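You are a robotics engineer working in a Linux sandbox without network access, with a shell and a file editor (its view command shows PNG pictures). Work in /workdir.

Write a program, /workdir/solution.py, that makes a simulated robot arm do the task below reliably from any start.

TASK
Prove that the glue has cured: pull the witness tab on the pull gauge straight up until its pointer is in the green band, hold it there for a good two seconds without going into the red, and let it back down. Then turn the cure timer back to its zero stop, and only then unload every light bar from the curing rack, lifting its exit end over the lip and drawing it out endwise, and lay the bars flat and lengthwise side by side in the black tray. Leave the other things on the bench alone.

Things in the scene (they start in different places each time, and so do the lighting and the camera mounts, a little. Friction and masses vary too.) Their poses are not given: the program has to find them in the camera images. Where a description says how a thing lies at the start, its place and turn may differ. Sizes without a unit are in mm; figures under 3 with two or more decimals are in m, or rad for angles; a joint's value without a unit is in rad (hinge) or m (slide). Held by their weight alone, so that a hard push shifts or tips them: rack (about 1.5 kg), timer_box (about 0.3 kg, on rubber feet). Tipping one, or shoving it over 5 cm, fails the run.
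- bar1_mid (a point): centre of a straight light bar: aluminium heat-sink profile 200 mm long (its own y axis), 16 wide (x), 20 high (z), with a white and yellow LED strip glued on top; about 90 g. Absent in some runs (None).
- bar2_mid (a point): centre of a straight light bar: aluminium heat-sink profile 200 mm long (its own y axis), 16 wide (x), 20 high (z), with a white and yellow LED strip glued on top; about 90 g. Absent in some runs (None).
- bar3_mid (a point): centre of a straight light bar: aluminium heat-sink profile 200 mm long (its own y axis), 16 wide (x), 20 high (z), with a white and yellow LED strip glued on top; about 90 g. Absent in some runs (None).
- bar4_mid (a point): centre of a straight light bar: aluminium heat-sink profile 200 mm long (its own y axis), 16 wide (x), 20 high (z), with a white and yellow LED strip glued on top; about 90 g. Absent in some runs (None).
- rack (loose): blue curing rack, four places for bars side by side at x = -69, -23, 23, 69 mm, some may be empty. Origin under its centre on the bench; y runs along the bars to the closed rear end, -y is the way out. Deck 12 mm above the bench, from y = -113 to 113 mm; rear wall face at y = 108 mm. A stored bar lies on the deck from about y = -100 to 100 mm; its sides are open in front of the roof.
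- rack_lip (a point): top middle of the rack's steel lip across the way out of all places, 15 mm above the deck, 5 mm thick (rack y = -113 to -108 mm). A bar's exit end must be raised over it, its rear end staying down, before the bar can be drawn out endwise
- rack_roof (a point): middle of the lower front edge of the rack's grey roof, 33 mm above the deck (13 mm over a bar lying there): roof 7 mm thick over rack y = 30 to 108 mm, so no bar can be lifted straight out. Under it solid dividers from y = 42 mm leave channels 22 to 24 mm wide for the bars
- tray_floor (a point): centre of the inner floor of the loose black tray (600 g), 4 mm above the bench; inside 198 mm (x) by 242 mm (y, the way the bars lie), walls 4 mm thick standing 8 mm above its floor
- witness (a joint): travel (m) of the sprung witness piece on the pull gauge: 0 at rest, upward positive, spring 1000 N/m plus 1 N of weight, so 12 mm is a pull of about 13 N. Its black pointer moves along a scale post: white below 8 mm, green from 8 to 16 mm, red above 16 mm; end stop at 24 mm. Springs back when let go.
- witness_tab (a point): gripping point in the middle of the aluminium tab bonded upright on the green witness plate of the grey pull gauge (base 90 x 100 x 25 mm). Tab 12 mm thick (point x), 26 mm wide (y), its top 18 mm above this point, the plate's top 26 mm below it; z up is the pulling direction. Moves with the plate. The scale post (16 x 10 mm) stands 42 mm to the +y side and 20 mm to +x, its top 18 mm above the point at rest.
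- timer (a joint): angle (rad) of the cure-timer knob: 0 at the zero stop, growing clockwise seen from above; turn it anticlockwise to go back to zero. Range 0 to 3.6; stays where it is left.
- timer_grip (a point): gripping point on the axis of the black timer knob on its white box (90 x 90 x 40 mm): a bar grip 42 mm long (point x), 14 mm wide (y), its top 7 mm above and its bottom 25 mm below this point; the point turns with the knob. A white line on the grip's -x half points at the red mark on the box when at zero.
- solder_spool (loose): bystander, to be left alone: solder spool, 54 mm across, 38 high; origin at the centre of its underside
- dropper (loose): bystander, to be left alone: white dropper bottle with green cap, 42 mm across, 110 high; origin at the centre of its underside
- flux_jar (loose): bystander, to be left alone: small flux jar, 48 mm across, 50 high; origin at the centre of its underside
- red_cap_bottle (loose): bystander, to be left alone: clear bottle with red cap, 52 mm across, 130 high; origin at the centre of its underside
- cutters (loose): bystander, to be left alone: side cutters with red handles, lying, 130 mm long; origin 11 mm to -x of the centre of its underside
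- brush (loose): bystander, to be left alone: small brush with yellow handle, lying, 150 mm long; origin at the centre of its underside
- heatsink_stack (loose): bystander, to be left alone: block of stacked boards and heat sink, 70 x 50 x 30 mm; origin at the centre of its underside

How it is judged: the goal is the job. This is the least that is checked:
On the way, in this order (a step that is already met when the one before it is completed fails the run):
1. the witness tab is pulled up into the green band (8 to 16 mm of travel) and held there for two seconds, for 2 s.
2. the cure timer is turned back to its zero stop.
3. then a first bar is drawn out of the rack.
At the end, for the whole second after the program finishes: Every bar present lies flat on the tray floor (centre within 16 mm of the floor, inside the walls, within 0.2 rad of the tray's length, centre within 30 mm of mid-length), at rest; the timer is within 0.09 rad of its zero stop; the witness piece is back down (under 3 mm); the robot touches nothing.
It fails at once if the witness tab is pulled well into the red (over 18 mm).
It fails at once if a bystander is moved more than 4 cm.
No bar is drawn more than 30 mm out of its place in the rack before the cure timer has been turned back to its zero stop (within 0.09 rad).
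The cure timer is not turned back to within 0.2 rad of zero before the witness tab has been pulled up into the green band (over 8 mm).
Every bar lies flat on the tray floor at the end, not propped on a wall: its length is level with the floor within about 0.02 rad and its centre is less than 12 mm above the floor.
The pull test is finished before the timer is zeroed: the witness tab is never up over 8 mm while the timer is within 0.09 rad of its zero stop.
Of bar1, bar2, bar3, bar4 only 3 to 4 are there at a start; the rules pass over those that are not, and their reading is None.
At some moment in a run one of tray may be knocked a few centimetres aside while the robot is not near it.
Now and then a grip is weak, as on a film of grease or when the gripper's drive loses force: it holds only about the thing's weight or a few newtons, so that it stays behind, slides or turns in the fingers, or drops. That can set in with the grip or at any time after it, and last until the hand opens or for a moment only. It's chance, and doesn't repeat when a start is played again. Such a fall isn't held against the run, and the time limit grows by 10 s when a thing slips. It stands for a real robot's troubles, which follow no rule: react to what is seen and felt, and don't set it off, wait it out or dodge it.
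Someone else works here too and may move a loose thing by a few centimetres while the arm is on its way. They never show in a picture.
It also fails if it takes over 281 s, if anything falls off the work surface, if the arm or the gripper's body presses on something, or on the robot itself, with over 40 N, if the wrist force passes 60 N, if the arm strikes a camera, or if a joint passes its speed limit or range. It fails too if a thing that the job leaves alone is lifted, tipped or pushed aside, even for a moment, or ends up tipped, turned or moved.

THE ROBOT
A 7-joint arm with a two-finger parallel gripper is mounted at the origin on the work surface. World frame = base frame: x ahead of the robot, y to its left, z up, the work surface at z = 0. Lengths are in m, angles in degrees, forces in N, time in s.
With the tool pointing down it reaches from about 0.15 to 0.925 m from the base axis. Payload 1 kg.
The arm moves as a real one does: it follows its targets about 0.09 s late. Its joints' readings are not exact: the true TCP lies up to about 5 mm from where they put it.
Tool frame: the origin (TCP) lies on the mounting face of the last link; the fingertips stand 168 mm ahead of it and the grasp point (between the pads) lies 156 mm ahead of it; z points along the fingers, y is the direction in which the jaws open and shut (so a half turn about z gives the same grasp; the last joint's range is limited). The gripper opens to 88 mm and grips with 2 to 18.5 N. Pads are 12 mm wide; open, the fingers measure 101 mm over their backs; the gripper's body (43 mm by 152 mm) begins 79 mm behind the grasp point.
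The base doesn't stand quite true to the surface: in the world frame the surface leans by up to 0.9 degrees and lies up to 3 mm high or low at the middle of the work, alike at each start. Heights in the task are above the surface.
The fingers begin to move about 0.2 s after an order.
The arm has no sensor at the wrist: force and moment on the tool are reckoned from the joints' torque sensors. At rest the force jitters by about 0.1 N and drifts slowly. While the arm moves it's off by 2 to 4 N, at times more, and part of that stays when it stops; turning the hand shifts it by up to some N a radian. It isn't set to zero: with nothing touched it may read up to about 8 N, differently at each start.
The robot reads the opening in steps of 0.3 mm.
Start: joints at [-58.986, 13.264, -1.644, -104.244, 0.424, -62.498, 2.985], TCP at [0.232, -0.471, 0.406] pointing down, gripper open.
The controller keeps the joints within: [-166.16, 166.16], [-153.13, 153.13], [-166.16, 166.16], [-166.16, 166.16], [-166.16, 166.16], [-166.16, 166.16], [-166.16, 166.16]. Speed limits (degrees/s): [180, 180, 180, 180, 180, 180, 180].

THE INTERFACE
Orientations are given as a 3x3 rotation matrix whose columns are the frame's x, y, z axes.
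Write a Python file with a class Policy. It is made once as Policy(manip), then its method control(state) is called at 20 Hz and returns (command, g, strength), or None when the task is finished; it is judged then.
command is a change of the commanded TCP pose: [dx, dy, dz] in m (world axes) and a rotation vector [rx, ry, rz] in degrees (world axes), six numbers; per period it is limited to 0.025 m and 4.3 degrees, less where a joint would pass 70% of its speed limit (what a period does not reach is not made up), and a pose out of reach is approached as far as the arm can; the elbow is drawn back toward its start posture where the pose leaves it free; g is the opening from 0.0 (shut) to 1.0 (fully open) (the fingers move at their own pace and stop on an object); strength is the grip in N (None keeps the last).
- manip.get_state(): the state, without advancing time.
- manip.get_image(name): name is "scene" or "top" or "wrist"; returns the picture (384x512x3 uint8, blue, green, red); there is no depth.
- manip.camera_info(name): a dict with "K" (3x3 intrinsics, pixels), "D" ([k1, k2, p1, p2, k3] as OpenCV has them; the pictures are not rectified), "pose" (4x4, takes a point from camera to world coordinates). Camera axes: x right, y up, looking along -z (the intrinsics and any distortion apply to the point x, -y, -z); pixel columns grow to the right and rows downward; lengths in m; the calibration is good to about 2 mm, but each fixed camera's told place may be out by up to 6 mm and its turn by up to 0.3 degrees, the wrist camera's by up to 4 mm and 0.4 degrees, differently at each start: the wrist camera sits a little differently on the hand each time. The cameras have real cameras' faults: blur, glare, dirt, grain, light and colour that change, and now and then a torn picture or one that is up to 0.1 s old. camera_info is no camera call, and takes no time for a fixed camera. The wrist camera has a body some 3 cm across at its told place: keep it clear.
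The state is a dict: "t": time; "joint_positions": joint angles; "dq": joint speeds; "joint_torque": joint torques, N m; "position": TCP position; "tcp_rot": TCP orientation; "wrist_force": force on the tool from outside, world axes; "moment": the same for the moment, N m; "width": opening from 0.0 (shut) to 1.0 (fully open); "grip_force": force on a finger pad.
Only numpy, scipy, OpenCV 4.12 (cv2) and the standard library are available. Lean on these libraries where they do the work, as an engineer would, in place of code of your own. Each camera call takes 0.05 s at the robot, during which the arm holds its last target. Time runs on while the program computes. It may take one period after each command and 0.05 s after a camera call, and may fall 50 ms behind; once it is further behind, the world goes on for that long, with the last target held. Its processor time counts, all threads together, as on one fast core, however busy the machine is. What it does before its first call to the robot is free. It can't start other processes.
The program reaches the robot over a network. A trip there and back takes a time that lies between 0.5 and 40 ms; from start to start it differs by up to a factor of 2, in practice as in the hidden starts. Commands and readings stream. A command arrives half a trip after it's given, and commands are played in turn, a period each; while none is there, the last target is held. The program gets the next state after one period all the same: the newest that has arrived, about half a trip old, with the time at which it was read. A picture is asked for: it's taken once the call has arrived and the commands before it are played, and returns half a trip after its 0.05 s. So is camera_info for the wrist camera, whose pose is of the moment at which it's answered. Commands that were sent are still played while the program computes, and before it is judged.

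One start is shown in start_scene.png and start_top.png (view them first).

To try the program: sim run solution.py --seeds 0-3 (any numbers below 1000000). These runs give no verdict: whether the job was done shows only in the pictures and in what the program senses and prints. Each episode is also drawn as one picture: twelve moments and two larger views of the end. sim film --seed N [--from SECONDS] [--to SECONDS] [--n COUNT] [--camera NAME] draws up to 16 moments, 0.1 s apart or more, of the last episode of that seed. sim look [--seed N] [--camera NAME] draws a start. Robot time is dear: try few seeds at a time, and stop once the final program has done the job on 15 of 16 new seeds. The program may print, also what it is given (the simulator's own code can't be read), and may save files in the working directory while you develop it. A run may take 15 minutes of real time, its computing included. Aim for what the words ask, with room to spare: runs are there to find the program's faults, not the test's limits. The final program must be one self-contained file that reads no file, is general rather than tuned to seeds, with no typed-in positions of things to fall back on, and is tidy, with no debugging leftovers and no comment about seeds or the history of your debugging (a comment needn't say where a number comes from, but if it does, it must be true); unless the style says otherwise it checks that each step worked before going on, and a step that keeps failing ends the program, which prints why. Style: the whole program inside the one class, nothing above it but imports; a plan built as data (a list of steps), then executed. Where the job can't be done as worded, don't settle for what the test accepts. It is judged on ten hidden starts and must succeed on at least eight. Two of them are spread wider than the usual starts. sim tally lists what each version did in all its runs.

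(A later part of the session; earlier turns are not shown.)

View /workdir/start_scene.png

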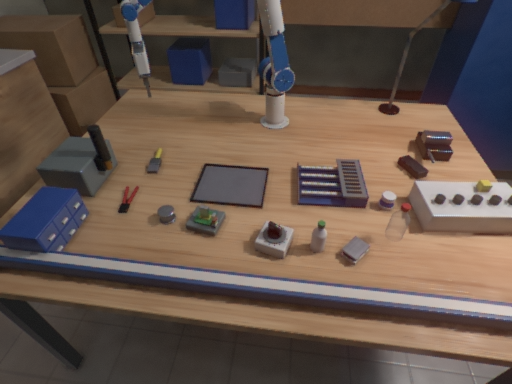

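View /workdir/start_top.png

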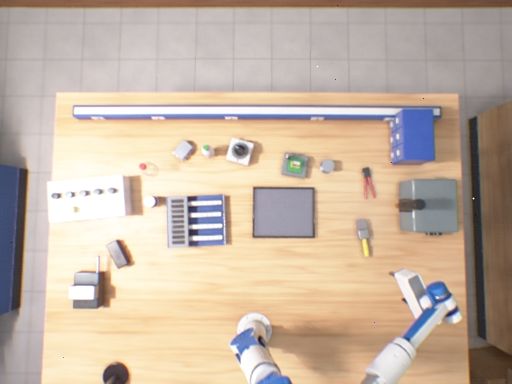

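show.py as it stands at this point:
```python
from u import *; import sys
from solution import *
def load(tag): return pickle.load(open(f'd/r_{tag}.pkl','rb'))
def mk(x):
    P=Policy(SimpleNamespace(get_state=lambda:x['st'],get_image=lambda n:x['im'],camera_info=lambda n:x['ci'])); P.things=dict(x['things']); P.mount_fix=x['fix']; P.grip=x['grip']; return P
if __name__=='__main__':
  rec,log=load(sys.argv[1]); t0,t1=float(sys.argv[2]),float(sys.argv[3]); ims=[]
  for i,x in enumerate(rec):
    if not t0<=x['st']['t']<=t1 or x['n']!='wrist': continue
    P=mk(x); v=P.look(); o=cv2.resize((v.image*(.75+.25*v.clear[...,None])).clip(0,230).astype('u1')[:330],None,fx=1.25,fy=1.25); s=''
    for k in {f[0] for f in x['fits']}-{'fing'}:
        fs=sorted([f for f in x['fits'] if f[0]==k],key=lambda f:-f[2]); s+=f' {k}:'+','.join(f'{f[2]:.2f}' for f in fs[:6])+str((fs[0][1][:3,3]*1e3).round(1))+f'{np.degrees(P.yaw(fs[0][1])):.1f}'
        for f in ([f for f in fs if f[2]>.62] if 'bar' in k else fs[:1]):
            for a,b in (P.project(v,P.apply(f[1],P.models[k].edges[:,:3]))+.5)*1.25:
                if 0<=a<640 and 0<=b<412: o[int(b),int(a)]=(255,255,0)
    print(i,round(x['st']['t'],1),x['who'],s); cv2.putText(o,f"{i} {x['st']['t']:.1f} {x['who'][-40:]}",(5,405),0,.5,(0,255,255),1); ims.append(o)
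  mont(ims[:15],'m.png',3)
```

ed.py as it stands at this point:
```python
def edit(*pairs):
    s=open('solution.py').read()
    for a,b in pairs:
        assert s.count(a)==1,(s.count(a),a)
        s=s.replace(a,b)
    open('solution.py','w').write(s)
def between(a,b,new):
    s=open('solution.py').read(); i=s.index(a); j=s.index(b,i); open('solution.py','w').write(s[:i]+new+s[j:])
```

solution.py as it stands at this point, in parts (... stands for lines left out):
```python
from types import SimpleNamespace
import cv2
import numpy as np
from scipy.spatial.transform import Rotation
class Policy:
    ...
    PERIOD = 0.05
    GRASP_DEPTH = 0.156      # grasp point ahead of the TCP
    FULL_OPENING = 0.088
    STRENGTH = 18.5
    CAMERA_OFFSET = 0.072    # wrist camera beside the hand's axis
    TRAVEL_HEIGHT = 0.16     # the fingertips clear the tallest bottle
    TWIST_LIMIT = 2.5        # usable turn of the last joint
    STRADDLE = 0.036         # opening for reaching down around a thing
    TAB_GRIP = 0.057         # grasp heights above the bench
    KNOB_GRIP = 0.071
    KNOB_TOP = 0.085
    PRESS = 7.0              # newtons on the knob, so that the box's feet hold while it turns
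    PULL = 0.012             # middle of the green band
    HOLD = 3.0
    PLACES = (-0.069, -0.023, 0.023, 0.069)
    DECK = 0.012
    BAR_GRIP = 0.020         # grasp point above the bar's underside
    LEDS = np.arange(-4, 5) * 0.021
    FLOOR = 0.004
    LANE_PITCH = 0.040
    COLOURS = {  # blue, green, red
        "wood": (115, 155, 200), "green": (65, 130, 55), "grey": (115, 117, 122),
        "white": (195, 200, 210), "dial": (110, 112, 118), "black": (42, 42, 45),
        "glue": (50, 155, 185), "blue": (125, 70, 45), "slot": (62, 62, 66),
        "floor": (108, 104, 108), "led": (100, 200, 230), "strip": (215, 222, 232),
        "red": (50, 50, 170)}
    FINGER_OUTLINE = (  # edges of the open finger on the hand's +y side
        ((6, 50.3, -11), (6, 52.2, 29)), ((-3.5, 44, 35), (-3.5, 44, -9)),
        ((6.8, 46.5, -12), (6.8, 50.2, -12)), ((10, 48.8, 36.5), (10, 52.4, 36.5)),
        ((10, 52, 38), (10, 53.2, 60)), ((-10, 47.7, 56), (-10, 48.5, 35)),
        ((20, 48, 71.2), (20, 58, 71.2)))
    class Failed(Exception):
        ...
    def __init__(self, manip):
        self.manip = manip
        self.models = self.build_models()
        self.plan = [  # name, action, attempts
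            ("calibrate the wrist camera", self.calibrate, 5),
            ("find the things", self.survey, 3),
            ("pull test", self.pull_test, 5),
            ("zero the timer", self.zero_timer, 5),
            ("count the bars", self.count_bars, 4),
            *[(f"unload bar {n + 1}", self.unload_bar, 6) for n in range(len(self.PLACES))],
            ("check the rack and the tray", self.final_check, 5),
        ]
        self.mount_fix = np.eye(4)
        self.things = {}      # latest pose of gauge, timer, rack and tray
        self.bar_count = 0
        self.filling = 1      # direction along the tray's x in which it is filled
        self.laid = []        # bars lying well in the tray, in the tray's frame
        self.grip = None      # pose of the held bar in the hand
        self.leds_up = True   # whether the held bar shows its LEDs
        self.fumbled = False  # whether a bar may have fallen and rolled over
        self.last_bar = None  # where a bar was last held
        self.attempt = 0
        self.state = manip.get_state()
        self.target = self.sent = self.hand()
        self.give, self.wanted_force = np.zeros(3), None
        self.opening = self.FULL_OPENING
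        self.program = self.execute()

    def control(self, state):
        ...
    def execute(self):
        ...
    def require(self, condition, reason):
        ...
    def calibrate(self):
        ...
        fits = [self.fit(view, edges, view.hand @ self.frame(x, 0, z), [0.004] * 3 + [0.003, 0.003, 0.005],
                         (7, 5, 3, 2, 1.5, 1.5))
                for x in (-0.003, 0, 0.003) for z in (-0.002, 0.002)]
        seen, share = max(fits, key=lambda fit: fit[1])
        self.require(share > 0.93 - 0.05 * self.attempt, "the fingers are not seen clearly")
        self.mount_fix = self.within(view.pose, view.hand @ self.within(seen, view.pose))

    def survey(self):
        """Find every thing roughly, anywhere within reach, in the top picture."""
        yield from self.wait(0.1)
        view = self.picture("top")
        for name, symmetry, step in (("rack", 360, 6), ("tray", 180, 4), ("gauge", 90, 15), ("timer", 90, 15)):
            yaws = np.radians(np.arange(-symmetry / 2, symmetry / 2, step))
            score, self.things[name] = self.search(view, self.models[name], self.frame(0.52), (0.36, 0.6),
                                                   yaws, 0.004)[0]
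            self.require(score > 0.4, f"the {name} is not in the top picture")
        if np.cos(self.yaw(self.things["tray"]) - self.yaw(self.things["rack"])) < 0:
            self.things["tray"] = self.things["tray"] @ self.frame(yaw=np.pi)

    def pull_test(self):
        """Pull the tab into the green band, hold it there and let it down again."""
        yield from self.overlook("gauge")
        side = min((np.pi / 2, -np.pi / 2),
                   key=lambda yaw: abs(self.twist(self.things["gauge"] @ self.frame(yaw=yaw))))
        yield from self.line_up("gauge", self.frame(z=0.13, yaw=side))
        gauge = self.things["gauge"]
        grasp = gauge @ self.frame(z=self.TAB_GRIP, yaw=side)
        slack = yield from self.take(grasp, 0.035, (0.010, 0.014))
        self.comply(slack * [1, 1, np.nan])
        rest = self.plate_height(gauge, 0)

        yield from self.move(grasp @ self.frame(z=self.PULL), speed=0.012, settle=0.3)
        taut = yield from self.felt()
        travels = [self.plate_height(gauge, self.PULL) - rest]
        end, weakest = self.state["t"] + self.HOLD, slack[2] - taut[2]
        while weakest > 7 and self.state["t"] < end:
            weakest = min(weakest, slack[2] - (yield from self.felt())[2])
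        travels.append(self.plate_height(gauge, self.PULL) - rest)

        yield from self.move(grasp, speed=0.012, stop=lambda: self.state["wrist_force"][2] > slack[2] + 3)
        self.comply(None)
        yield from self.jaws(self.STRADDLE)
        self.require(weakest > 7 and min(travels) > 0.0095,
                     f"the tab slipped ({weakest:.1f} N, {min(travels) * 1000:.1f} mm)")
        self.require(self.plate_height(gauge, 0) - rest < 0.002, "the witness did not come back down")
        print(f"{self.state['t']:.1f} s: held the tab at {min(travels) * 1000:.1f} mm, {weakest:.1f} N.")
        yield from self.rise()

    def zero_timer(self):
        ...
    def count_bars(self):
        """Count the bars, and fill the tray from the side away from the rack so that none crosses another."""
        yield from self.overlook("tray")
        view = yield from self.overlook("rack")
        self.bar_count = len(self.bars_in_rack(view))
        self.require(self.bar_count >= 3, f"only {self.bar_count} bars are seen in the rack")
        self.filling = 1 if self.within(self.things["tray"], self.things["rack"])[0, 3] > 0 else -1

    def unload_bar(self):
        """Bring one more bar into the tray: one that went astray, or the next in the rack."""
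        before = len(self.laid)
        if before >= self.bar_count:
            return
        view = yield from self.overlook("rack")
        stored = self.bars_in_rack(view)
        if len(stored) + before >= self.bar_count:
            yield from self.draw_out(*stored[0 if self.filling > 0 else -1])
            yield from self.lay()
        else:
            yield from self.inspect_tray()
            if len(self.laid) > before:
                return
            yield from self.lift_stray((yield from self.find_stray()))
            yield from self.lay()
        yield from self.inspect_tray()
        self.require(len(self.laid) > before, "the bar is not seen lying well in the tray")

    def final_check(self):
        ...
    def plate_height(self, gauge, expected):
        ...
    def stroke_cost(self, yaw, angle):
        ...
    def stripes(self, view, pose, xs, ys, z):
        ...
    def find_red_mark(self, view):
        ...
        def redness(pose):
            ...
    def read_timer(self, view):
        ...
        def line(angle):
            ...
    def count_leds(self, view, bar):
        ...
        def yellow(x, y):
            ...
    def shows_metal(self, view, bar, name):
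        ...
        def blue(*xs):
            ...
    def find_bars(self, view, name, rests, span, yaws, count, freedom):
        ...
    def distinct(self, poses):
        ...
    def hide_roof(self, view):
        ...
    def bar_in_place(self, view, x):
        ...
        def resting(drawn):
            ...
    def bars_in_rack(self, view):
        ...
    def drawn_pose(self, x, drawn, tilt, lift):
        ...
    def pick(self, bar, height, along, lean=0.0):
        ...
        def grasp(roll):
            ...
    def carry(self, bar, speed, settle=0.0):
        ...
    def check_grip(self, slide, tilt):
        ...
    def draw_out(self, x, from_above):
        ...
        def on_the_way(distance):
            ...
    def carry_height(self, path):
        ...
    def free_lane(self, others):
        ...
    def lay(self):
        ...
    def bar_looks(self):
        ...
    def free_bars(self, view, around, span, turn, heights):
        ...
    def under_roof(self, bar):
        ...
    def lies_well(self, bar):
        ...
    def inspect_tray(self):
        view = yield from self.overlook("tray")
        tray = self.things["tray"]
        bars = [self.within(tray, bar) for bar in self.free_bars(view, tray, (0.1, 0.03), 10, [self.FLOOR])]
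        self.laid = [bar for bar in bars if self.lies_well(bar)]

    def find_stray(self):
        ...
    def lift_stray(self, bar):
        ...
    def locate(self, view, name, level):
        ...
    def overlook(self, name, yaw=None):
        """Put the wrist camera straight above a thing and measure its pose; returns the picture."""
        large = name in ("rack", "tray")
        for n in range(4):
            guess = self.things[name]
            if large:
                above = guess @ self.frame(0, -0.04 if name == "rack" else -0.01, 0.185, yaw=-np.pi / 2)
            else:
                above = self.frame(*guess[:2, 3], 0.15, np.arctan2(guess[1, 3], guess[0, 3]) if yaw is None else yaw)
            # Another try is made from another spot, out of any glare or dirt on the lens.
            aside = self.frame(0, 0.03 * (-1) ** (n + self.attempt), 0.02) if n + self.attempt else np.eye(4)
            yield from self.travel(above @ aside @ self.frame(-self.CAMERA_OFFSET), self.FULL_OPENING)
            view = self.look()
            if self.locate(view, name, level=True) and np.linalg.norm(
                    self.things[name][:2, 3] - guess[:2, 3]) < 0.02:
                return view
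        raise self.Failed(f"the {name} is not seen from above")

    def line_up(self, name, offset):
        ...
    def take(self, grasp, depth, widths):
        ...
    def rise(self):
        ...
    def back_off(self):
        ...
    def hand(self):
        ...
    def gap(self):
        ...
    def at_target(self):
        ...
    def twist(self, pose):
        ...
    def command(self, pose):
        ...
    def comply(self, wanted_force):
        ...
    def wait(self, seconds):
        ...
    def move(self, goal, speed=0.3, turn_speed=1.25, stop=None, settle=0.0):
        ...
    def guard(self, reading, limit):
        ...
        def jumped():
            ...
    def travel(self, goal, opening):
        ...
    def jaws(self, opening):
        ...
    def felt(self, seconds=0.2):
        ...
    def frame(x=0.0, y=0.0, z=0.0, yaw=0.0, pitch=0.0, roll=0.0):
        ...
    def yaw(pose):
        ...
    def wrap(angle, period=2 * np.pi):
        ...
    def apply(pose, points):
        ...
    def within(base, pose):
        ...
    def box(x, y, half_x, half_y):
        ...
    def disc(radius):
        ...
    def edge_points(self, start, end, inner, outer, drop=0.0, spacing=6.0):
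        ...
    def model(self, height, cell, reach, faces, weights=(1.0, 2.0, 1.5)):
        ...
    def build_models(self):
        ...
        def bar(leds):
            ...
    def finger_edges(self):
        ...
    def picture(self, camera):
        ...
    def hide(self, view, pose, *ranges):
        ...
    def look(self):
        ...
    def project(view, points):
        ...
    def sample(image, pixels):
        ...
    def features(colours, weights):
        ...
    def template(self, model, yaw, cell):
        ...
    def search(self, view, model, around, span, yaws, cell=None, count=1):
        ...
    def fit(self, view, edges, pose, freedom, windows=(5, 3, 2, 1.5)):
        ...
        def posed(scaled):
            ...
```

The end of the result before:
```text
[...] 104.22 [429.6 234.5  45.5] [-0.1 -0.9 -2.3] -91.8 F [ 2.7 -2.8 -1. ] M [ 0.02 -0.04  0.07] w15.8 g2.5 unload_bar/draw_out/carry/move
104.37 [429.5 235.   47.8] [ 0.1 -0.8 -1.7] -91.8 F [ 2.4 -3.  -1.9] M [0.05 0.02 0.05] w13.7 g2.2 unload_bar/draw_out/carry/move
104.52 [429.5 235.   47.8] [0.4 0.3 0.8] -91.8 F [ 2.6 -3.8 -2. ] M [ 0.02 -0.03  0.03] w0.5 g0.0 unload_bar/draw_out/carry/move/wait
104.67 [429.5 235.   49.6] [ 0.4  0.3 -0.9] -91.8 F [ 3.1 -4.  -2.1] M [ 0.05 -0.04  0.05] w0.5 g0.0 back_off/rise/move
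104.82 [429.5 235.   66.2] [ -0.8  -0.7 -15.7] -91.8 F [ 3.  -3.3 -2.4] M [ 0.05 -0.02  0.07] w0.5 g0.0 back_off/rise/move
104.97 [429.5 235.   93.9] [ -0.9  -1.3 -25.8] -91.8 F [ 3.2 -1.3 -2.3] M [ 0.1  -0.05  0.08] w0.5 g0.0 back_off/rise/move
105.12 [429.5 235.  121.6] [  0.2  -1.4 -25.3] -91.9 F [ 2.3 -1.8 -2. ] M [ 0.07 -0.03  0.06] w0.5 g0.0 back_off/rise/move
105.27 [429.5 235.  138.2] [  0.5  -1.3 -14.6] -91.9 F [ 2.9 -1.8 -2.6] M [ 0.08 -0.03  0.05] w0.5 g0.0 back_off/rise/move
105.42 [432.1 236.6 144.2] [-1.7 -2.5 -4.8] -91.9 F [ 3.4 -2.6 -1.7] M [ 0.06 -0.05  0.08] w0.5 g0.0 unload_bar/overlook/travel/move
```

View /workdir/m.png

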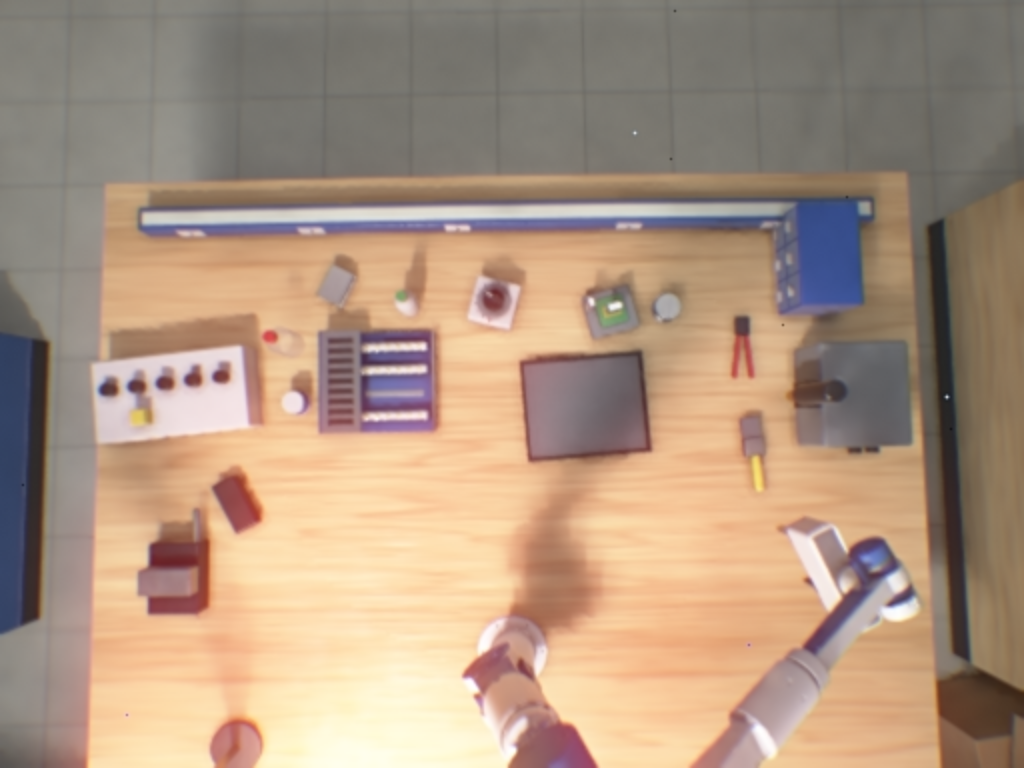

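```bash
cd /workdir; for s in $(seq 48 99); do sim look --seed $s --camera top >/dev/null; done; cat > t_top3.py <<'E'
from show import *
import copy
from multiprocessing import Pool
cv2.setNumThreads(1)
ci=pickle.load(open(glob.glob('d/ex1*')[0],'rb'))[0][2]
rec,_=load('25618308'); X=[rec[1]]+[dict(rec[1],im=cv2.imread(f'pics/look_{i}.png'),ci=ci) for i in list(range(1,9))+list(range(10,102))]
def f(k):
    P=mk(X[k]); v=P.picture('top'); m=P.models['rack']; m2=copy.copy(m); m2.weights=(1,.3,.3); R=[]
    for sc,p in P.search(v,m,P.frame(.52),(.36,.6),np.radians(np.arange(-180,180,6)),.004,25):
        s2=P.search(v,m2,p,(.008,.008),np.radians([-3,0,3]),.004)[0][0]
        true=.37<p[0,3]<.63 and .09<p[1,3]<.34 and abs(P.yaw(p))<.4
        R.append((true,sc,s2,np.hypot(p[0,3],p[1,3])))
    R=np.array(R); t=R[:,0]>0
    if not t.any(): return [np.nan]*5
    g=lambda s,ok: s[t].max()-np.r_[s[~t&ok],0].max()
    a=R[:,3]<9; b=R[:,3]<.8
    o=[g(R[:,1],a),g(R[:,1],b),g((R[:,1]+R[:,2])/2,a),g((R[:,1]+R[:,2])/2,b),g(R[:,2],a)]
    for n,per,st in (('tray',180,4),('gauge',90,15),('timer',90,15)):
        M=P.search(v,P.models[n],P.frame(.52),(.36,.6),np.radians(np.arange(0,per,st)),.004,40); sc,p=M[0]
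        o+=[sc,sc-max([a for a,b in M if np.linalg.norm(b[:2,3]-p[:2,3])>.06]+[0]),p[0,3],p[1,3]]
    return o
with Pool(4) as p: O=p.map(f,range(len(X)))
print([i for i,o in enumerate(O) if len(o)==5]); O=np.array([o for o in O if len(o)>5]); print(O[0].round(2)); print(np.sort(O,0)[:5].round(2)); print(np.median(O,0).round(2)); print(O.max(0).round(2))
E
time python3 t_top3.py
```

```text
[]
[-0.04  0.08  0.2   0.2   0.32  0.74  0.24  0.49 -0.14  0.75  0.52  0.68 -0.2   0.6   0.15  0.7   0.04]
[[-0.04  0.04  0.01  0.01 -0.    0.55  0.18  0.4  -0.26  0.56  0.33  0.62 -0.24  0.6   0.15  0.62 -0.22]
 [ 0.04  0.04  0.03  0.03  0.02  0.61  0.19  0.41 -0.25  0.66  0.36  0.62 -0.23  0.71  0.2   0.63 -0.22]
 [ 0.04  0.04  0.04  0.04  0.03  0.64  0.2   0.41 -0.24  0.66  0.37  0.63 -0.21  0.73  0.2   0.63 -0.21]
 [ 0.04  0.05  0.04  0.04  0.03  0.65  0.2   0.41 -0.24  0.67  0.37  0.63 -0.21  0.75  0.21  0.64 -0.21]
 [ 0.05  0.05  0.05  0.05  0.04  0.67  0.2   0.41 -0.24  0.68  0.39  0.64 -0.21  0.76  0.21  0.64 -0.21]]
[ 0.08  0.08  0.15  0.15  0.21  0.77  0.34  0.46 -0.19  0.81  0.54  0.68 -0.09  0.84  0.32  0.68 -0.06]
[ 0.18  0.18  0.26  0.26  0.39  0.86  0.44  0.53 -0.09  0.89  0.63  0.74  0.1   0.9   0.41  0.74  0.09]

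real	1m49.111s
user	6m39.531s
sys	0m2.476s
```

```bash
cd /workdir; python3 - <<'E'
from ed import *
between('    def survey','    def pull_test','''    def survey(self):
        """Find every thing roughly, anywhere within reach, in the top picture."""
        yield from self.wait(0.1)
        view = self.picture("top")
        for name, symmetry, step in (("rack", 360, 6), ("tray", 180, 4), ("gauge", 90, 15), ("timer", 90, 15)):
            model, yaws = self.models[name], np.radians(np.arange(-symmetry / 2, symmetry / 2, step))
            matches = [(score, pose)
                       for score, pose in self.search(view, model, self.frame(0.52), (0.36, 0.6), yaws, 0.004, 25)
                       if score > 0.35 and np.linalg.norm(pose[:2, 3]) < 0.87]
            self.require(matches, f"the {name} is not in the top picture")
            if name == "rack":  # other things are blue as well: its stripes have to match too
                stripes = SimpleNamespace(**{**vars(model), "weights": (1.0, 0.3, 0.3)})
                matches = [(score + self.search(view, stripes, pose, (0.008, 0.008), [-0.05, 0, 0.05], 0.004)[0][0],
                            pose) for score, pose in matches]
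            best, *rest = [pose for _, pose in sorted(matches, key=lambda match: -match[0])]
            self.things[name] = best
            self.second_guess[name] = next(
                (pose for pose in rest if np.linalg.norm(pose[:2, 3] - best[:2, 3]) > 0.06), best)

''')
edit(("        self.bar_count = 0\n","        self.second_guess = {}  # where else a thing may be, until the wrist camera has seen it\n        self.bar_count = 0\n"),
('''        yield from self.overlook("tray")
        view = yield from self.overlook("rack")
        self.bar_count = len(self.bars_in_rack(view))
        self.require(self.bar_count >= 3, f"only {self.bar_count} bars are seen in the rack")
''','''        view = yield from self.overlook("rack")
        self.bar_count = len(self.bars_in_rack(view))
        self.require(self.bar_count >= 3, f"only {self.bar_count} bars are seen in the rack")
        if np.cos(self.yaw(self.things["tray"]) - self.yaw(self.things["rack"])) < 0:
            self.things["tray"] = self.things["tray"] @ self.frame(yaw=np.pi)
        yield from self.overlook("tray")
'''),
('''            if self.locate(view, name, level=True) and np.linalg.norm(
                    self.things[name][:2, 3] - guess[:2, 3]) < 0.02:
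                return view
''','''            if self.locate(view, name, level=True):
                self.second_guess.pop(name, None)
                if np.linalg.norm(self.things[name][:2, 3] - guess[:2, 3]) < 0.02:
                    return view
        if name in self.second_guess:
            self.things[name], self.second_guess[name] = self.second_guess[name], self.things[name]
'''))
E
cat solution.py
```

```text
from types import SimpleNamespace

import cv2
import numpy as np
from scipy.spatial.transform import Rotation


class Policy:
    """Pull test, cure timer, then the light bars from the rack into the tray.

    Poses are 4x4 matrices in metres. Shapes are written in millimetres. The
    hand frame sits at the grasp point with z up and the wrist camera on +x.
    """

    PERIOD = 0.05
    GRASP_DEPTH = 0.156      # grasp point ahead of the TCP
    FULL_OPENING = 0.088
    STRENGTH = 18.5
    CAMERA_OFFSET = 0.072    # wrist camera beside the hand's axis
    TRAVEL_HEIGHT = 0.16     # the fingertips clear the tallest bottle
    TWIST_LIMIT = 2.5        # usable turn of the last joint
    STRADDLE = 0.036         # opening for reaching down around a thing

    TAB_GRIP = 0.057         # grasp heights above the bench
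    KNOB_GRIP = 0.071
    KNOB_TOP = 0.085
    PRESS = 7.0              # newtons on the knob, so that the box's feet hold while it turns
    PULL = 0.012             # middle of the green band
    HOLD = 3.0

    PLACES = (-0.069, -0.023, 0.023, 0.069)
    DECK = 0.012
    BAR_GRIP = 0.020         # grasp point above the bar's underside
    LEDS = np.arange(-4, 5) * 0.021
    FLOOR = 0.004
    LANE_PITCH = 0.040

    COLOURS = {  # blue, green, red
        "wood": (115, 155, 200), "green": (65, 130, 55), "grey": (115, 117, 122),
        "white": (195, 200, 210), "dial": (110, 112, 118), "black": (42, 42, 45),
        "glue": (50, 155, 185), "blue": (125, 70, 45), "slot": (62, 62, 66),
        "floor": (108, 104, 108), "led": (100, 200, 230), "strip": (215, 222, 232),
        "red": (50, 50, 170)}
    FINGER_OUTLINE = (  # edges of the open finger on the hand's +y side
        ((6, 50.3, -11), (6, 52.2, 29)), ((-3.5, 44, 35), (-3.5, 44, -9)),
        ((6.8, 46.5, -12), (6.8, 50.2, -12)), ((10, 48.8, 36.5), (10, 52.4, 36.5)),
        ((10, 52, 38), (10, 53.2, 60)), ((-10, 47.7, 56), (-10, 48.5, 35)),
        ((20, 48, 71.2), (20, 58, 71.2)))

    class Failed(Exception):
        """An attempt at a step did not work."""

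    def __init__(self, manip):
        self.manip = manip
        self.models = self.build_models()
        self.plan = [  # name, action, attempts
            ("calibrate the wrist camera", self.calibrate, 5),
            ("find the things", self.survey, 3),
            ("pull test", self.pull_test, 5),
            ("zero the timer", self.zero_timer, 5),
            ("count the bars", self.count_bars, 4),
            *[(f"unload bar {n + 1}", self.unload_bar, 6) for n in range(len(self.PLACES))],
            ("check the rack and the tray", self.final_check, 5),
        ]
        self.mount_fix = np.eye(4)
        self.things = {}      # latest pose of gauge, timer, rack and tray
        self.second_guess = {}  # where else a thing may be, until the wrist camera has seen it
        self.bar_count = 0
        self.filling = 1      # direction along the tray's x in which it is filled
        self.laid = []        # bars lying well in the tray, in the tray's frame
        self.grip = None      # pose of the held bar in the hand
        self.leds_up = True   # whether the held bar shows its LEDs
        self.fumbled = False  # whether a bar may have fallen and rolled over
        self.last_bar = None  # where a bar was last held
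        self.attempt = 0
        self.state = manip.get_state()
        self.target = self.sent = self.hand()
        self.give, self.wanted_force = np.zeros(3), None
        self.opening = self.FULL_OPENING
        self.program = self.execute()

    def control(self, state):
        self.state = state
        return next(self.program, None)

    def execute(self):
        for name, action, attempts in self.plan:
            for self.attempt in range(attempts):
                try:
                    yield from action()
                    break
                except self.Failed as reason:
                    print(f"{self.state['t']:.1f} s: {name}, attempt {self.attempt + 1}: {reason}")
                    yield from self.back_off()
            else:
                print(f"Giving up: '{name}' failed {attempts} times.")
                return
        print(f"{self.state['t']:.1f} s: done, {self.bar_count} bars are in the tray.")

    def require(self, condition, reason):
        if not condition:
            raise self.Failed(reason)

    # ------------------------------------------------------------------- steps

    def calibrate(self):
        """Correct the wrist camera's told mount by where it sees the open fingers."""
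        if self.attempt:
            yield from self.move(self.target @ self.frame(0.02, yaw=0.3))
        yield from self.wait(0.3)
        view, edges = self.picture("wrist"), self.finger_edges()
        fits = [self.fit(view, edges, view.hand @ self.frame(x, 0, z), [0.004] * 3 + [0.003, 0.003, 0.005],
                         (7, 5, 3, 2, 1.5, 1.5))
                for x in (-0.003, 0, 0.003) for z in (-0.002, 0.002)]
        seen, share = max(fits, key=lambda fit: fit[1])
        self.require(share > 0.93 - 0.05 * self.attempt, "the fingers are not seen clearly")
        self.mount_fix = self.within(view.pose, view.hand @ self.within(seen, view.pose))

    def survey(self):
        """Find every thing roughly, anywhere within reach, in the top picture."""
        yield from self.wait(0.1)
        view = self.picture("top")
        for name, symmetry, step in (("rack", 360, 6), ("tray", 180, 4), ("gauge", 90, 15), ("timer", 90, 15)):
            model, yaws = self.models[name], np.radians(np.arange(-symmetry / 2, symmetry / 2, step))
            matches = [(score, pose)
                       for score, pose in self.search(view, model, self.frame(0.52), (0.36, 0.6), yaws, 0.004, 25)
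                       if score > 0.35 and np.linalg.norm(pose[:2, 3]) < 0.87]
            self.require(matches, f"the {name} is not in the top picture")
            if name == "rack":  # other things are blue as well: its stripes have to match too
                stripes = SimpleNamespace(**{**vars(model), "weights": (1.0, 0.3, 0.3)})
                matches = [(score + self.search(view, stripes, pose, (0.008, 0.008), [-0.05, 0, 0.05], 0.004)[0][0],
                            pose) for score, pose in matches]
            best, *rest = [pose for _, pose in sorted(matches, key=lambda match: -match[0])]
            self.things[name] = best
            self.second_guess[name] = next(
                (pose for pose in rest if np.linalg.norm(pose[:2, 3] - best[:2, 3]) > 0.06), best)

    def pull_test(self):
        """Pull the tab into the green band, hold it there and let it down again."""
        yield from self.overlook("gauge")
        side = min((np.pi / 2, -np.pi / 2),
                   key=lambda yaw: abs(self.twist(self.things["gauge"] @ self.frame(yaw=yaw))))
        yield from self.line_up("gauge", self.frame(z=0.13, yaw=side))
        gauge = self.things["gauge"]
        grasp = gauge @ self.frame(z=self.TAB_GRIP, yaw=side)
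        slack = yield from self.take(grasp, 0.035, (0.010, 0.014))
        self.comply(slack * [1, 1, np.nan])
        rest = self.plate_height(gauge, 0)

        yield from self.move(grasp @ self.frame(z=self.PULL), speed=0.012, settle=0.3)
        taut = yield from self.felt()
        travels = [self.plate_height(gauge, self.PULL) - rest]
        end, weakest = self.state["t"] + self.HOLD, slack[2] - taut[2]
        while weakest > 7 and self.state["t"] < end:
            weakest = min(weakest, slack[2] - (yield from self.felt())[2])
        travels.append(self.plate_height(gauge, self.PULL) - rest)

        yield from self.move(grasp, speed=0.012, stop=lambda: self.state["wrist_force"][2] > slack[2] + 3)
        self.comply(None)
        yield from self.jaws(self.STRADDLE)
        self.require(weakest > 7 and min(travels) > 0.0095,
                     f"the tab slipped ({weakest:.1f} N, {min(travels) * 1000:.1f} mm)")
        self.require(self.plate_height(gauge, 0) - rest < 0.002, "the witness did not come back down")
        print(f"{self.state['t']:.1f} s: held the tab at {min(travels) * 1000:.1f} mm, {weakest:.1f} N.")
        yield from self.rise()

    def zero_timer(self):
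        """Turn the knob back, in as many strokes as the wrist needs, until it is seen at zero."""
        yaw = None
        for stroke in range(5):
            view = yield from self.overlook("timer", yaw)
            self.find_red_mark(view)
            angle = self.read_timer(view)
            if angle < 0.045:
                print(f"{self.state['t']:.1f} s: the timer reads {angle:.3f} rad.")
                return
            self.require(stroke < 4, f"the timer still reads {angle:.2f} rad")
            side = min((-angle, np.pi - angle), key=lambda yaw: self.stroke_cost(yaw, angle))
            yield from self.line_up("timer", self.frame(z=0.13, yaw=side))
            grasp = self.things["timer"] @ self.frame(z=self.KNOB_GRIP, yaw=side)
            free = yield from self.take(grasp, 0.03, (0.012, 0.0165))
            self.comply(free + [np.nan, np.nan, self.PRESS])
            for _ in range(15):
                if (yield from self.felt())[2] > free[2] + 0.7 * self.PRESS:
                    break
            else:
                raise self.Failed("the box cannot be held down")
            room = self.TWIST_LIMIT - self.twist(grasp)
            if room < angle + 0.05:
                yield from self.move(grasp @ self.frame(yaw=min(room, angle - 0.5)), turn_speed=0.7, settle=0.2)
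            else:
                yield from self.move(grasp @ self.frame(yaw=max(angle - 0.15, 0)), turn_speed=0.7)
                yield from self.move(grasp @ self.frame(yaw=angle + 0.03), turn_speed=0.2, settle=0.3)
            self.comply(free + [np.nan, np.nan, 0])
            yield from self.wait(0.6)
            self.comply(None)
            yield from self.jaws(self.STRADDLE)
            yield from self.rise()
            yaw = self.yaw(self.target)

    def count_bars(self):
        """Count the bars, and fill the tray from the side away from the rack so that none crosses another."""
        view = yield from self.overlook("rack")
        self.bar_count = len(self.bars_in_rack(view))
        self.require(self.bar_count >= 3, f"only {self.bar_count} bars are seen in the rack")
        if np.cos(self.yaw(self.things["tray"]) - self.yaw(self.things["rack"])) < 0:
            self.things["tray"] = self.things["tray"] @ self.frame(yaw=np.pi)
        yield from self.overlook("tray")
        self.filling = 1 if self.within(self.things["tray"], self.things["rack"])[0, 3] > 0 else -1

    def unload_bar(self):
        """Bring one more bar into the tray: one that went astray, or the next in the rack."""
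        before = len(self.laid)
        if before >= self.bar_count:
            return
        view = yield from self.overlook("rack")
        stored = self.bars_in_rack(view)
        if len(stored) + before >= self.bar_count:
            yield from self.draw_out(*stored[0 if self.filling > 0 else -1])
            yield from self.lay()
        else:
            yield from self.inspect_tray()
            if len(self.laid) > before:
                return
            yield from self.lift_stray((yield from self.find_stray()))
            yield from self.lay()
        yield from self.inspect_tray()
        self.require(len(self.laid) > before, "the bar is not seen lying well in the tray")

    def final_check(self):
        """Leave only when the rack is empty and every bar lies well in the tray."""
        view = yield from self.overlook("rack")
        stored = self.bars_in_rack(view)
        yield from self.inspect_tray()
        self.bar_count = max(self.bar_count, len(stored) + len(self.laid))
        if len(self.laid) < self.bar_count:
            yield from self.unload_bar()
            self.require(len(self.laid) >= self.bar_count, "a bar is still missing from the tray")

    # ---------------------------------------------------------- gauge and timer

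    def plate_height(self, gauge, expected):
        """Height of the witness plate above its modelled rest, looked for near `expected`."""
        for _ in range(3):
            pose, share = self.fit(self.look(), self.models["plate"].edges, gauge @ self.frame(z=expected),
                                   [0.0005, 0.0005, 0.005, 0, 0, 0.01], (7, 5, 3, 2, 1.5))
            if share > 0.5:
                return self.within(gauge, pose)[2, 3]
        raise self.Failed("the witness plate is not seen where it should be")

    def stroke_cost(self, yaw, angle):
        """How badly a grasp at this yaw on the timer suits a turn by `angle`."""
        start = self.twist(self.things["timer"] @ self.frame(yaw=yaw))
        return abs(start + angle / 2) + 10 * (abs(start) > self.TWIST_LIMIT)

    def stripes(self, view, pose, xs, ys, z):
        """Mean colour along x at each y, in a plane of the frame `pose`."""
        x, y = np.meshgrid(xs, ys)
        points = self.apply(pose, np.stack([x, y, x * 0 + z], -1))
        return self.sample(view.image, self.project(view, points)).mean(1)

    def find_red_mark(self, view):
        """The box looks the same from four sides: turn its pose until the red mark is on -x."""
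        def redness(pose):
            colours = self.stripes(view, pose, np.linspace(-0.043, -0.037, 5), np.linspace(-0.004, 0.004, 9), 0.04)
            red = np.log(colours[:, 2] + 25) - np.log(colours[:, 1] + 25)
            return red[3:6].max() - max(red[0], red[8])

        timer = max((self.things["timer"] @ self.frame(yaw=n * np.pi / 2) for n in range(4)), key=redness)
        self.require(redness(timer) > 0.12, "the timer's red mark is not seen")
        self.things["timer"] = timer

    def read_timer(self, view):
        """Clockwise angle from the red mark to the knob's white line."""
        timer = self.things["timer"]

        def line(angle):
            levels = self.stripes(view, timer @ self.frame(yaw=-angle), np.linspace(-0.018, -0.004, 12),
                                  [-0.0035, -0.0007, 0, 0.0007, 0.0035], self.KNOB_TOP).mean(1)
            return levels[1:4].mean() - max(levels[0], levels[4])

        angle = max(np.arange(-0.3, 3.9, 0.03), key=line)
        self.require(line(angle) > 12, "the knob's white line is not seen")
        knob, share = self.fit(view, self.models["knob"].edges, timer @ self.frame(yaw=-angle),
                               [0.001, 0.0003, 0, 0, 0, 0.1], (2, 1.5, 1.5))
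        self.require(share > 0.6, "the knob's white line is not clear")
        return angle - self.wrap(self.yaw(knob) - self.yaw(timer) + angle)

    # --------------------------------------------------------------------- bars

    def count_leds(self, view, bar):
        """Slide a bar's pose by whole LED pitches onto the lit row; returns it and the support for it."""
        pitch, count = self.LEDS[1] - self.LEDS[0], len(self.LEDS)
        ys = self.LEDS[0] + pitch * np.arange(-count, 2 * count)
< truncated lines 295-739 >
...d from self.command(self.target)
            readings.append(self.state["wrist_force"])
        return np.mean(readings, 0)

    # ---------------------------------------------------------------- geometry

    @staticmethod
    def frame(x=0.0, y=0.0, z=0.0, yaw=0.0, pitch=0.0, roll=0.0):
        """Pose turned by yaw about z, then pitch about x, then roll about y."""
        pose = np.eye(4)
        pose[:3, :3] = Rotation.from_euler("ZXY", [yaw, pitch, roll]).as_matrix()
        pose[:3, 3] = x, y, z
        return pose

    @staticmethod
    def yaw(pose):
        return np.arctan2(-pose[0, 1], pose[1, 1])

    @staticmethod
    def wrap(angle, period=2 * np.pi):
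        return (angle + period / 2) % period - period / 2

    @staticmethod
    def apply(pose, points):
        return np.asarray(points, float) @ pose[:3, :3].T + pose[:3, 3]

    @staticmethod
    def within(base, pose):
        """The pose as seen from the frame `base`."""
        return np.linalg.solve(base, pose)

    # ------------------------------------------------------------------ models

    @staticmethod
    def box(x, y, half_x, half_y):
        return np.array([x, y]) + np.array([[-1, -1], [1, -1], [1, 1], [-1, 1]]) * [half_x, half_y]

    @staticmethod
    def disc(radius):
        angles = np.linspace(0, 2 * np.pi, 32, endpoint=False)
        return radius * np.c_[np.cos(angles), np.sin(angles)]

    def edge_points(self, start, end, inner, outer, drop=0.0, spacing=6.0):
        """Samples of an edge that has colour `inner` on its left.

        A row holds point, direction, colour step, and the height of the wall
        under the edge.
        """
        start, end = np.array(start, float), np.array(end, float)
        length = np.linalg.norm(end - start)
        count = int(np.clip(length / spacing, 1, 16))
        beside = np.sqrt(self.COLOURS[outer])
        step = beside - np.sqrt(self.COLOURS[inner])
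        if {inner, outer} in ({"grey", "wood"}, {"green", "grey"}, {"led", "strip"}):
            step -= 0.9 * beside * (step @ beside) / (beside @ beside)  # go by hue: shadows lie next to these
        return [np.r_[(start + (end - start) * (i + 1) / (count + 1)) / 1000,
                      (end - start) / length, step / np.linalg.norm(step), drop / 1000]
                for i in range(count)]

    def model(self, height, cell, reach, faces, weights=(1.0, 2.0, 1.5)):
        """Search template and edge samples of a thing made of flat faces.

        A face is (outline, z, wall height, colour, colour beside it, sides to
        fit). `reach` is the outline that the template covers, `height` the
        plane it is matched in and `cell` its resolution.
        """
        edges = []
        for outline, z, drop, inner, outer, sides in faces:
            for i in range(len(outline)) if sides is None else sides:
                a, b = outline[i], outline[(i + 1) % len(outline)]
                edges += self.edge_points([*a, z], [*b, z], inner, outer, drop, 2 * cell)
        return SimpleNamespace(height=height / 1000, cell=cell / 1000, reach=reach, faces=faces,
                               weights=weights, edges=np.array(edges))

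    def build_models(self):
        box, disc = self.box, self.disc

        def bar(leds):
            rows = self.LEDS[:leds] * 1000
            return self.model(20.5, 1.5, box(0, rows.mean(), 6, np.ptp(rows) / 2 + 12),
                              [(box(0, y, 3, 3.7), 20.5, 0, "led", "strip", None) for y in rows], (0.2, 0.3, 2.5))

        return {
            "gauge": self.model(33, 1.5, box(0, 0, 55, 60), [
                (box(0, 0, 45, 50), 25, 25, "grey", "wood", None),
                (box(0, 0, 28, 28), 33, 3, "green", "grey", None),
                (box(0, 0, 11, 18), 33, 0, "glue", "green", None),
                (box(0, 0, 6, 13), 77, 0, "white", "green", None)]),
            "plate": self.model(33, 1.5, box(0, 0, 28, 28), [
                (box(0, 0, 28, 28), 33, 3, "green", "grey", None),
                (box(0, 0, 11, 18), 33, 0, "glue", "green", None)]),
            "knob": self.model(85, 0.5, box(0, 0, 21, 7), [
                (box(-10.5, 0, 8.5, 1.2), self.KNOB_TOP * 1000, 0, "white", "black", None)]),
            "timer": self.model(44, 1.5, box(0, 0, 55, 55), [
                (box(0, 0, 45, 45), 40, 37, "white", "wood", None),
                (disc(34), 46, 6, "dial", "white", None),
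                (disc(21.5), 53, 7, "black", "dial", None),
                (box(-40, 0, 4, 1.7), 40, 0, "red", "white", [])]),
            "rack": self.model(42, 3, box(0, 0, 116, 127), [
                (box(0, -42, 102, 72), 12, 12, "blue", "wood", [1, 3]),
                (box(0, 110.5, 102, 2.5), 52, 52, "blue", "wood", [2]),
                (box(0, 69, 102, 39), 52, 7, "grey", "wood", [1, 3]),
                (box(0, 69, 102, 39), 52, 7, "grey", "blue", [0]),
                *[(box(x, 69, 7, 25), 52, 0, "slot", "grey", None) for x in range(-80, 81, 20)],
                *[(box(x * 1000, -35, 7, 65), 32, 0, "white", "blue", []) for x in self.PLACES]],
                (0.5, 2.0, 1.5)),
            "tray": self.model(10, 3, box(0, 0, 114, 136), [
                (box(0, 0, 103, 125), 12, 12, "black", "wood", None),
                (box(0, 0, 95, 117), 4, 0, "floor", "black", None),
                (box(0, 0, 84, 106), 4, 0, None, None, [])], (1.0, 0.5, 0.3)),
            "bar": bar(9),
            "bar end": bar(5),
            "bar side": self.model(16, 1.5, box(0, 0, 9, 109), [
                (box(0, 0, 10, 100), 16, 0, "white", "floor", None),
                (box(0, 0, 1.5, 100), 16, 0, "black", "white", [1, 3])], (1.0, 0.5, 0.5)),
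            **{f"bar back on {ground}": self.model(20, 1.5, box(0, 0, 14, 108), [
                (box(0, 0, 8, 100), 20, 0, "white", ground, None)], (1.0, 1.5, 1.5)) for ground in ("floor", "wood")},
        }

    def finger_edges(self):
        """Outline of the open fingers in the hand frame, as the wrist camera sees it."""
        edges = []
        for start, end in self.FINGER_OUTLINE:
            edges += self.edge_points(start, end, "black", "wood", spacing=1.2)
            edges += self.edge_points(np.multiply(end, [1, -1, 1]), np.multiply(start, [1, -1, 1]),
                                      "black", "wood", spacing=1.2)
        return np.array(edges)

    # ------------------------------------------------------------------ vision

    def picture(self, camera):
        """A picture with its camera, evened out in brightness."""
        image = self.manip.get_image(camera).astype(np.float32)
        info = self.manip.camera_info(camera)
        bench = np.percentile(image[100:300:4, 60:450:4] if camera == "top" else image[:290:4, ::4], 65, (0, 1))
        image = cv2.GaussianBlur(image * np.float32(155 / bench.mean()), (0, 0), 0.6)
        view = SimpleNamespace(image=image, pose=np.array(info["pose"]), K=np.array(info["K"]),
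                               D=np.array(info["D"]), clear=np.ones(image.shape[:2], np.float32))
        if camera == "wrist":
            view.pose = view.pose @ self.mount_fix
            view.hand = self.hand()
        return view

    def hide(self, view, pose, *ranges):
        """Mark what lies behind a box (x, y and z ranges in mm) as not seen."""
        corners = np.stack(np.meshgrid(*ranges), -1).reshape(-1, 3) / 1000
        pixels = self.project(view, self.apply(pose, corners))
        cv2.fillConvexPoly(view.clear, cv2.convexHull(np.round(pixels).astype(np.int32)), 0)

    def look(self):
        """A wrist picture with the gripper masked out."""
        view = self.picture("wrist")
        half = self.gap() * 500
        for side in (1, -1):
            self.hide(view, view.hand, (-6, 8), (side * (half - 1), side * (half + 10)), (-14, 38))
            self.hide(view, view.hand, (-12, 12), (side * (half + 2), side * (half + 12)), (32, 80))
            self.hide(view, view.hand, (-22, 22), (side * (half - 1), side * (half + 32)), (69, 80))
        self.hide(view, view.hand, (-23, 23), (-90, 90), (77, 110))
        return view

    @staticmethod
    def project(view, points):
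        local = (points - view.pose[:3, 3]) @ view.pose[:3, :3]
        depth = np.maximum(-local[..., 2], 1e-3)
        x, y = local[..., 0] / depth, -local[..., 1] / depth
        k1, k2, p1, p2, k3 = view.D
        r2 = np.minimum(x * x + y * y, 1.2)
        gain = 1 + r2 * (k1 + r2 * (k2 + r2 * k3))
        u = x * gain + 2 * p1 * x * y + p2 * (r2 + 2 * x * x)
        v = y * gain + 2 * p2 * x * y + p1 * (r2 + 2 * y * y)
        return np.stack([view.K[0, 0] * u + view.K[0, 2], view.K[1, 1] * v + view.K[1, 2]], -1)

    @staticmethod
    def sample(image, pixels):
        return cv2.remap(image, pixels.astype(np.float32), None, cv2.INTER_LINEAR)

    @staticmethod
    def features(colours, weights):
        """Brightness and two hue channels; a change of light only adds a constant."""
        blue, green, red = np.moveaxis(np.log(colours + 25), -1, 0)
        channels = [(blue + green + red) / 3, red - green, green - blue]
        return (np.stack(channels, -1) * weights).astype(np.float32)

    def template(self, model, yaw, cell):
        """Zero-mean, unit-length picture of the model from above, and its mask."""
        half = np.ceil(np.abs(self.apply(self.frame(yaw=yaw), np.c_[model.reach, np.zeros(4)])[:, :2])
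                       .max(0) / 1000 / cell).astype(int)
        size, fine = 2 * half + 1, 3
        paint = np.zeros((size[1] * fine, size[0] * fine, 4), np.float32)
        turn = self.frame(yaw=yaw)[:2, :2]
        ground = (model.reach, 0, 0, model.faces[0][4])
        for outline, _, _, colour, *_ in [ground, *model.faces]:
            corners = (outline @ turn.T / 1000 / cell + half + 0.5) * fine - 0.5
            value = (*self.COLOURS[colour], 1) if colour else (0, 0, 0, 0)
            cv2.fillPoly(paint, [np.round(corners * 16).astype(np.int32)], value, shift=4)
        paint = cv2.resize(paint, tuple(size), interpolation=cv2.INTER_AREA)
        paint = cv2.GaussianBlur(paint, (0, 0), 0.7)
        mask = (paint[..., 3] > 0.6).astype(np.float32)
        picture = self.features(paint[..., :3] / np.maximum(paint[..., 3:], 0.1), model.weights)
        picture = (picture - picture[mask > 0].mean(0)) * mask[..., None]
        return picture / np.linalg.norm(picture), mask

    def search(self, view, model, around, span, yaws, cell=None, count=1):
        """Best template matches as (score, pose), within `span` (x, y) of a pose."""
        cell = cell or model.cell
        templates = [self.template(model, yaw, cell) for yaw in yaws]
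        margin = np.max([mask.shape[::-1] for _, mask in templates], 0) // 2
        steps = np.ceil(np.array(span) / cell).astype(int)
        x, y = np.meshgrid(*[np.arange(-n, n + 1) * cell for n in steps + margin])
        pixels = self.project(view, self.apply(around, np.stack([x, y, x * 0 + model.height], -1)))
        clear = self.sample(view.clear, pixels)[..., None]
        seen = self.features(self.sample(view.image, pixels), model.weights) * clear
        filler = cv2.blur(seen, (31, 31)) / (cv2.blur(clear, (31, 31))[..., None] + 1e-3)
        mean = seen.sum((0, 1)) / (clear.sum() + 1)
        weight = np.minimum(cv2.blur(clear, (31, 31))[..., None] * 5, 1)
        seen = seen + (1 - clear) * (weight * filler + (1 - weight) * mean) - mean
        scores = []
        for picture, mask in templates:
            cut = margin - np.array(mask.shape[::-1]) // 2
            part = seen[cut[1]:seen.shape[0] - cut[1], cut[0]:seen.shape[1] - cut[0]]
            sums = [cv2.matchTemplate(channel, mask, cv2.TM_CCORR)
                    for channel in (*cv2.split(part), (part ** 2).sum(2))]
            spread = sums[3] - sum(s ** 2 for s in sums[:3]) / mask.sum() + 0.003 * mask.sum()
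            scores.append(cv2.matchTemplate(part, picture, cv2.TM_CCORR) / np.sqrt(spread))
        best, turn = np.max(scores, 0), np.argmax(scores, 0)
        matches = []
        for _ in range(count):
            row, column = np.unravel_index(best.argmax(), best.shape)
            shift = (np.array([column, row]) - steps) * cell
            matches.append((best[row, column], around @ self.frame(*shift, yaw=yaws[turn[row, column]])))
            cv2.circle(best, (int(column), int(row)), int(0.012 / cell), -1, -1)
        return matches

    def fit(self, view, edges, pose, freedom, windows=(5, 3, 2, 1.5)):
        """Refine a pose on the picture's edges; returns it and the share of edges found.

        `freedom` is how far the pose may be out: shifts along and turns about
        its own axes.
        """
        freedom, state, share = np.array(freedom), np.zeros(6), 0.0

        def posed(scaled):
            change = np.eye(4)
            change[:3, :3] = Rotation.from_rotvec(scaled[3:] * freedom[3:]).as_matrix()
            change[:3, 3] = scaled[:3] * freedom[:3]
            return pose @ change

        # Where the wall under an edge faces the camera, the outline is at its foot.
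        to_eye = self.within(pose, view.pose)[:3, 3] - edges[:, :3]
        points = edges[:, :3].copy()
        points[:, 2] -= edges[:, 9] * (np.cross(to_eye, edges[:, 3:6])[:, 2] > 0)
        for window in windows:
            now = posed(state)
            pixels = self.project(view, self.apply(now, points))
            along = self.project(view, self.apply(now, points + edges[:, 3:6] * 1e-3)) - pixels
            along /= np.linalg.norm(along, axis=1, keepdims=True) + 1e-9
            normal = np.c_[-along[:, 1], along[:, 0]]
            offsets = np.arange(-window - 1, window + 1.1, 0.25)
            lines = pixels[:, None] + normal[:, None] * offsets[:, None]
            profile = np.sqrt(sum(self.sample(view.image, lines + k * along[:, None]) for k in (-1, 0, 1)) / 3)
            slope = ((profile[:, 6:] - profile[:, :-6]) * edges[:, None, 6:9]).sum(2)
            offsets = offsets[3:-3]
            peak = (slope * (1 - 0.3 * (offsets / window) ** 2)).argmax(1)
            visible = self.sample(view.clear, lines).min(1) > 0.9
            found = visible & (slope[np.arange(len(peak)), peak] > 0.35) & (np.abs(offsets[peak]) <= window)
            if found.sum() < 8:
                return pose, 0.0
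            error = offsets[peak][found]
            jacobian = np.stack([((self.project(view, self.apply(posed(state + d), points)) - pixels)
                                  * normal).sum(1)[found] for d in np.eye(6) * 1e-3], 1) * 1e3
            step, weight = np.zeros(6), np.ones(len(error))
            for _ in range(6):
                weighted = jacobian.T * weight
                step = np.linalg.solve(weighted @ jacobian + np.eye(6), weighted @ error - state)
                weight = 1 / (1 + ((error - jacobian @ step) / (0.35 * window)) ** 2)
            state = state + step
            share = (np.abs(error - jacobian @ step) < 1).sum() / max(visible.sum(), 0.4 * len(edges))
        return posed(state), share
```

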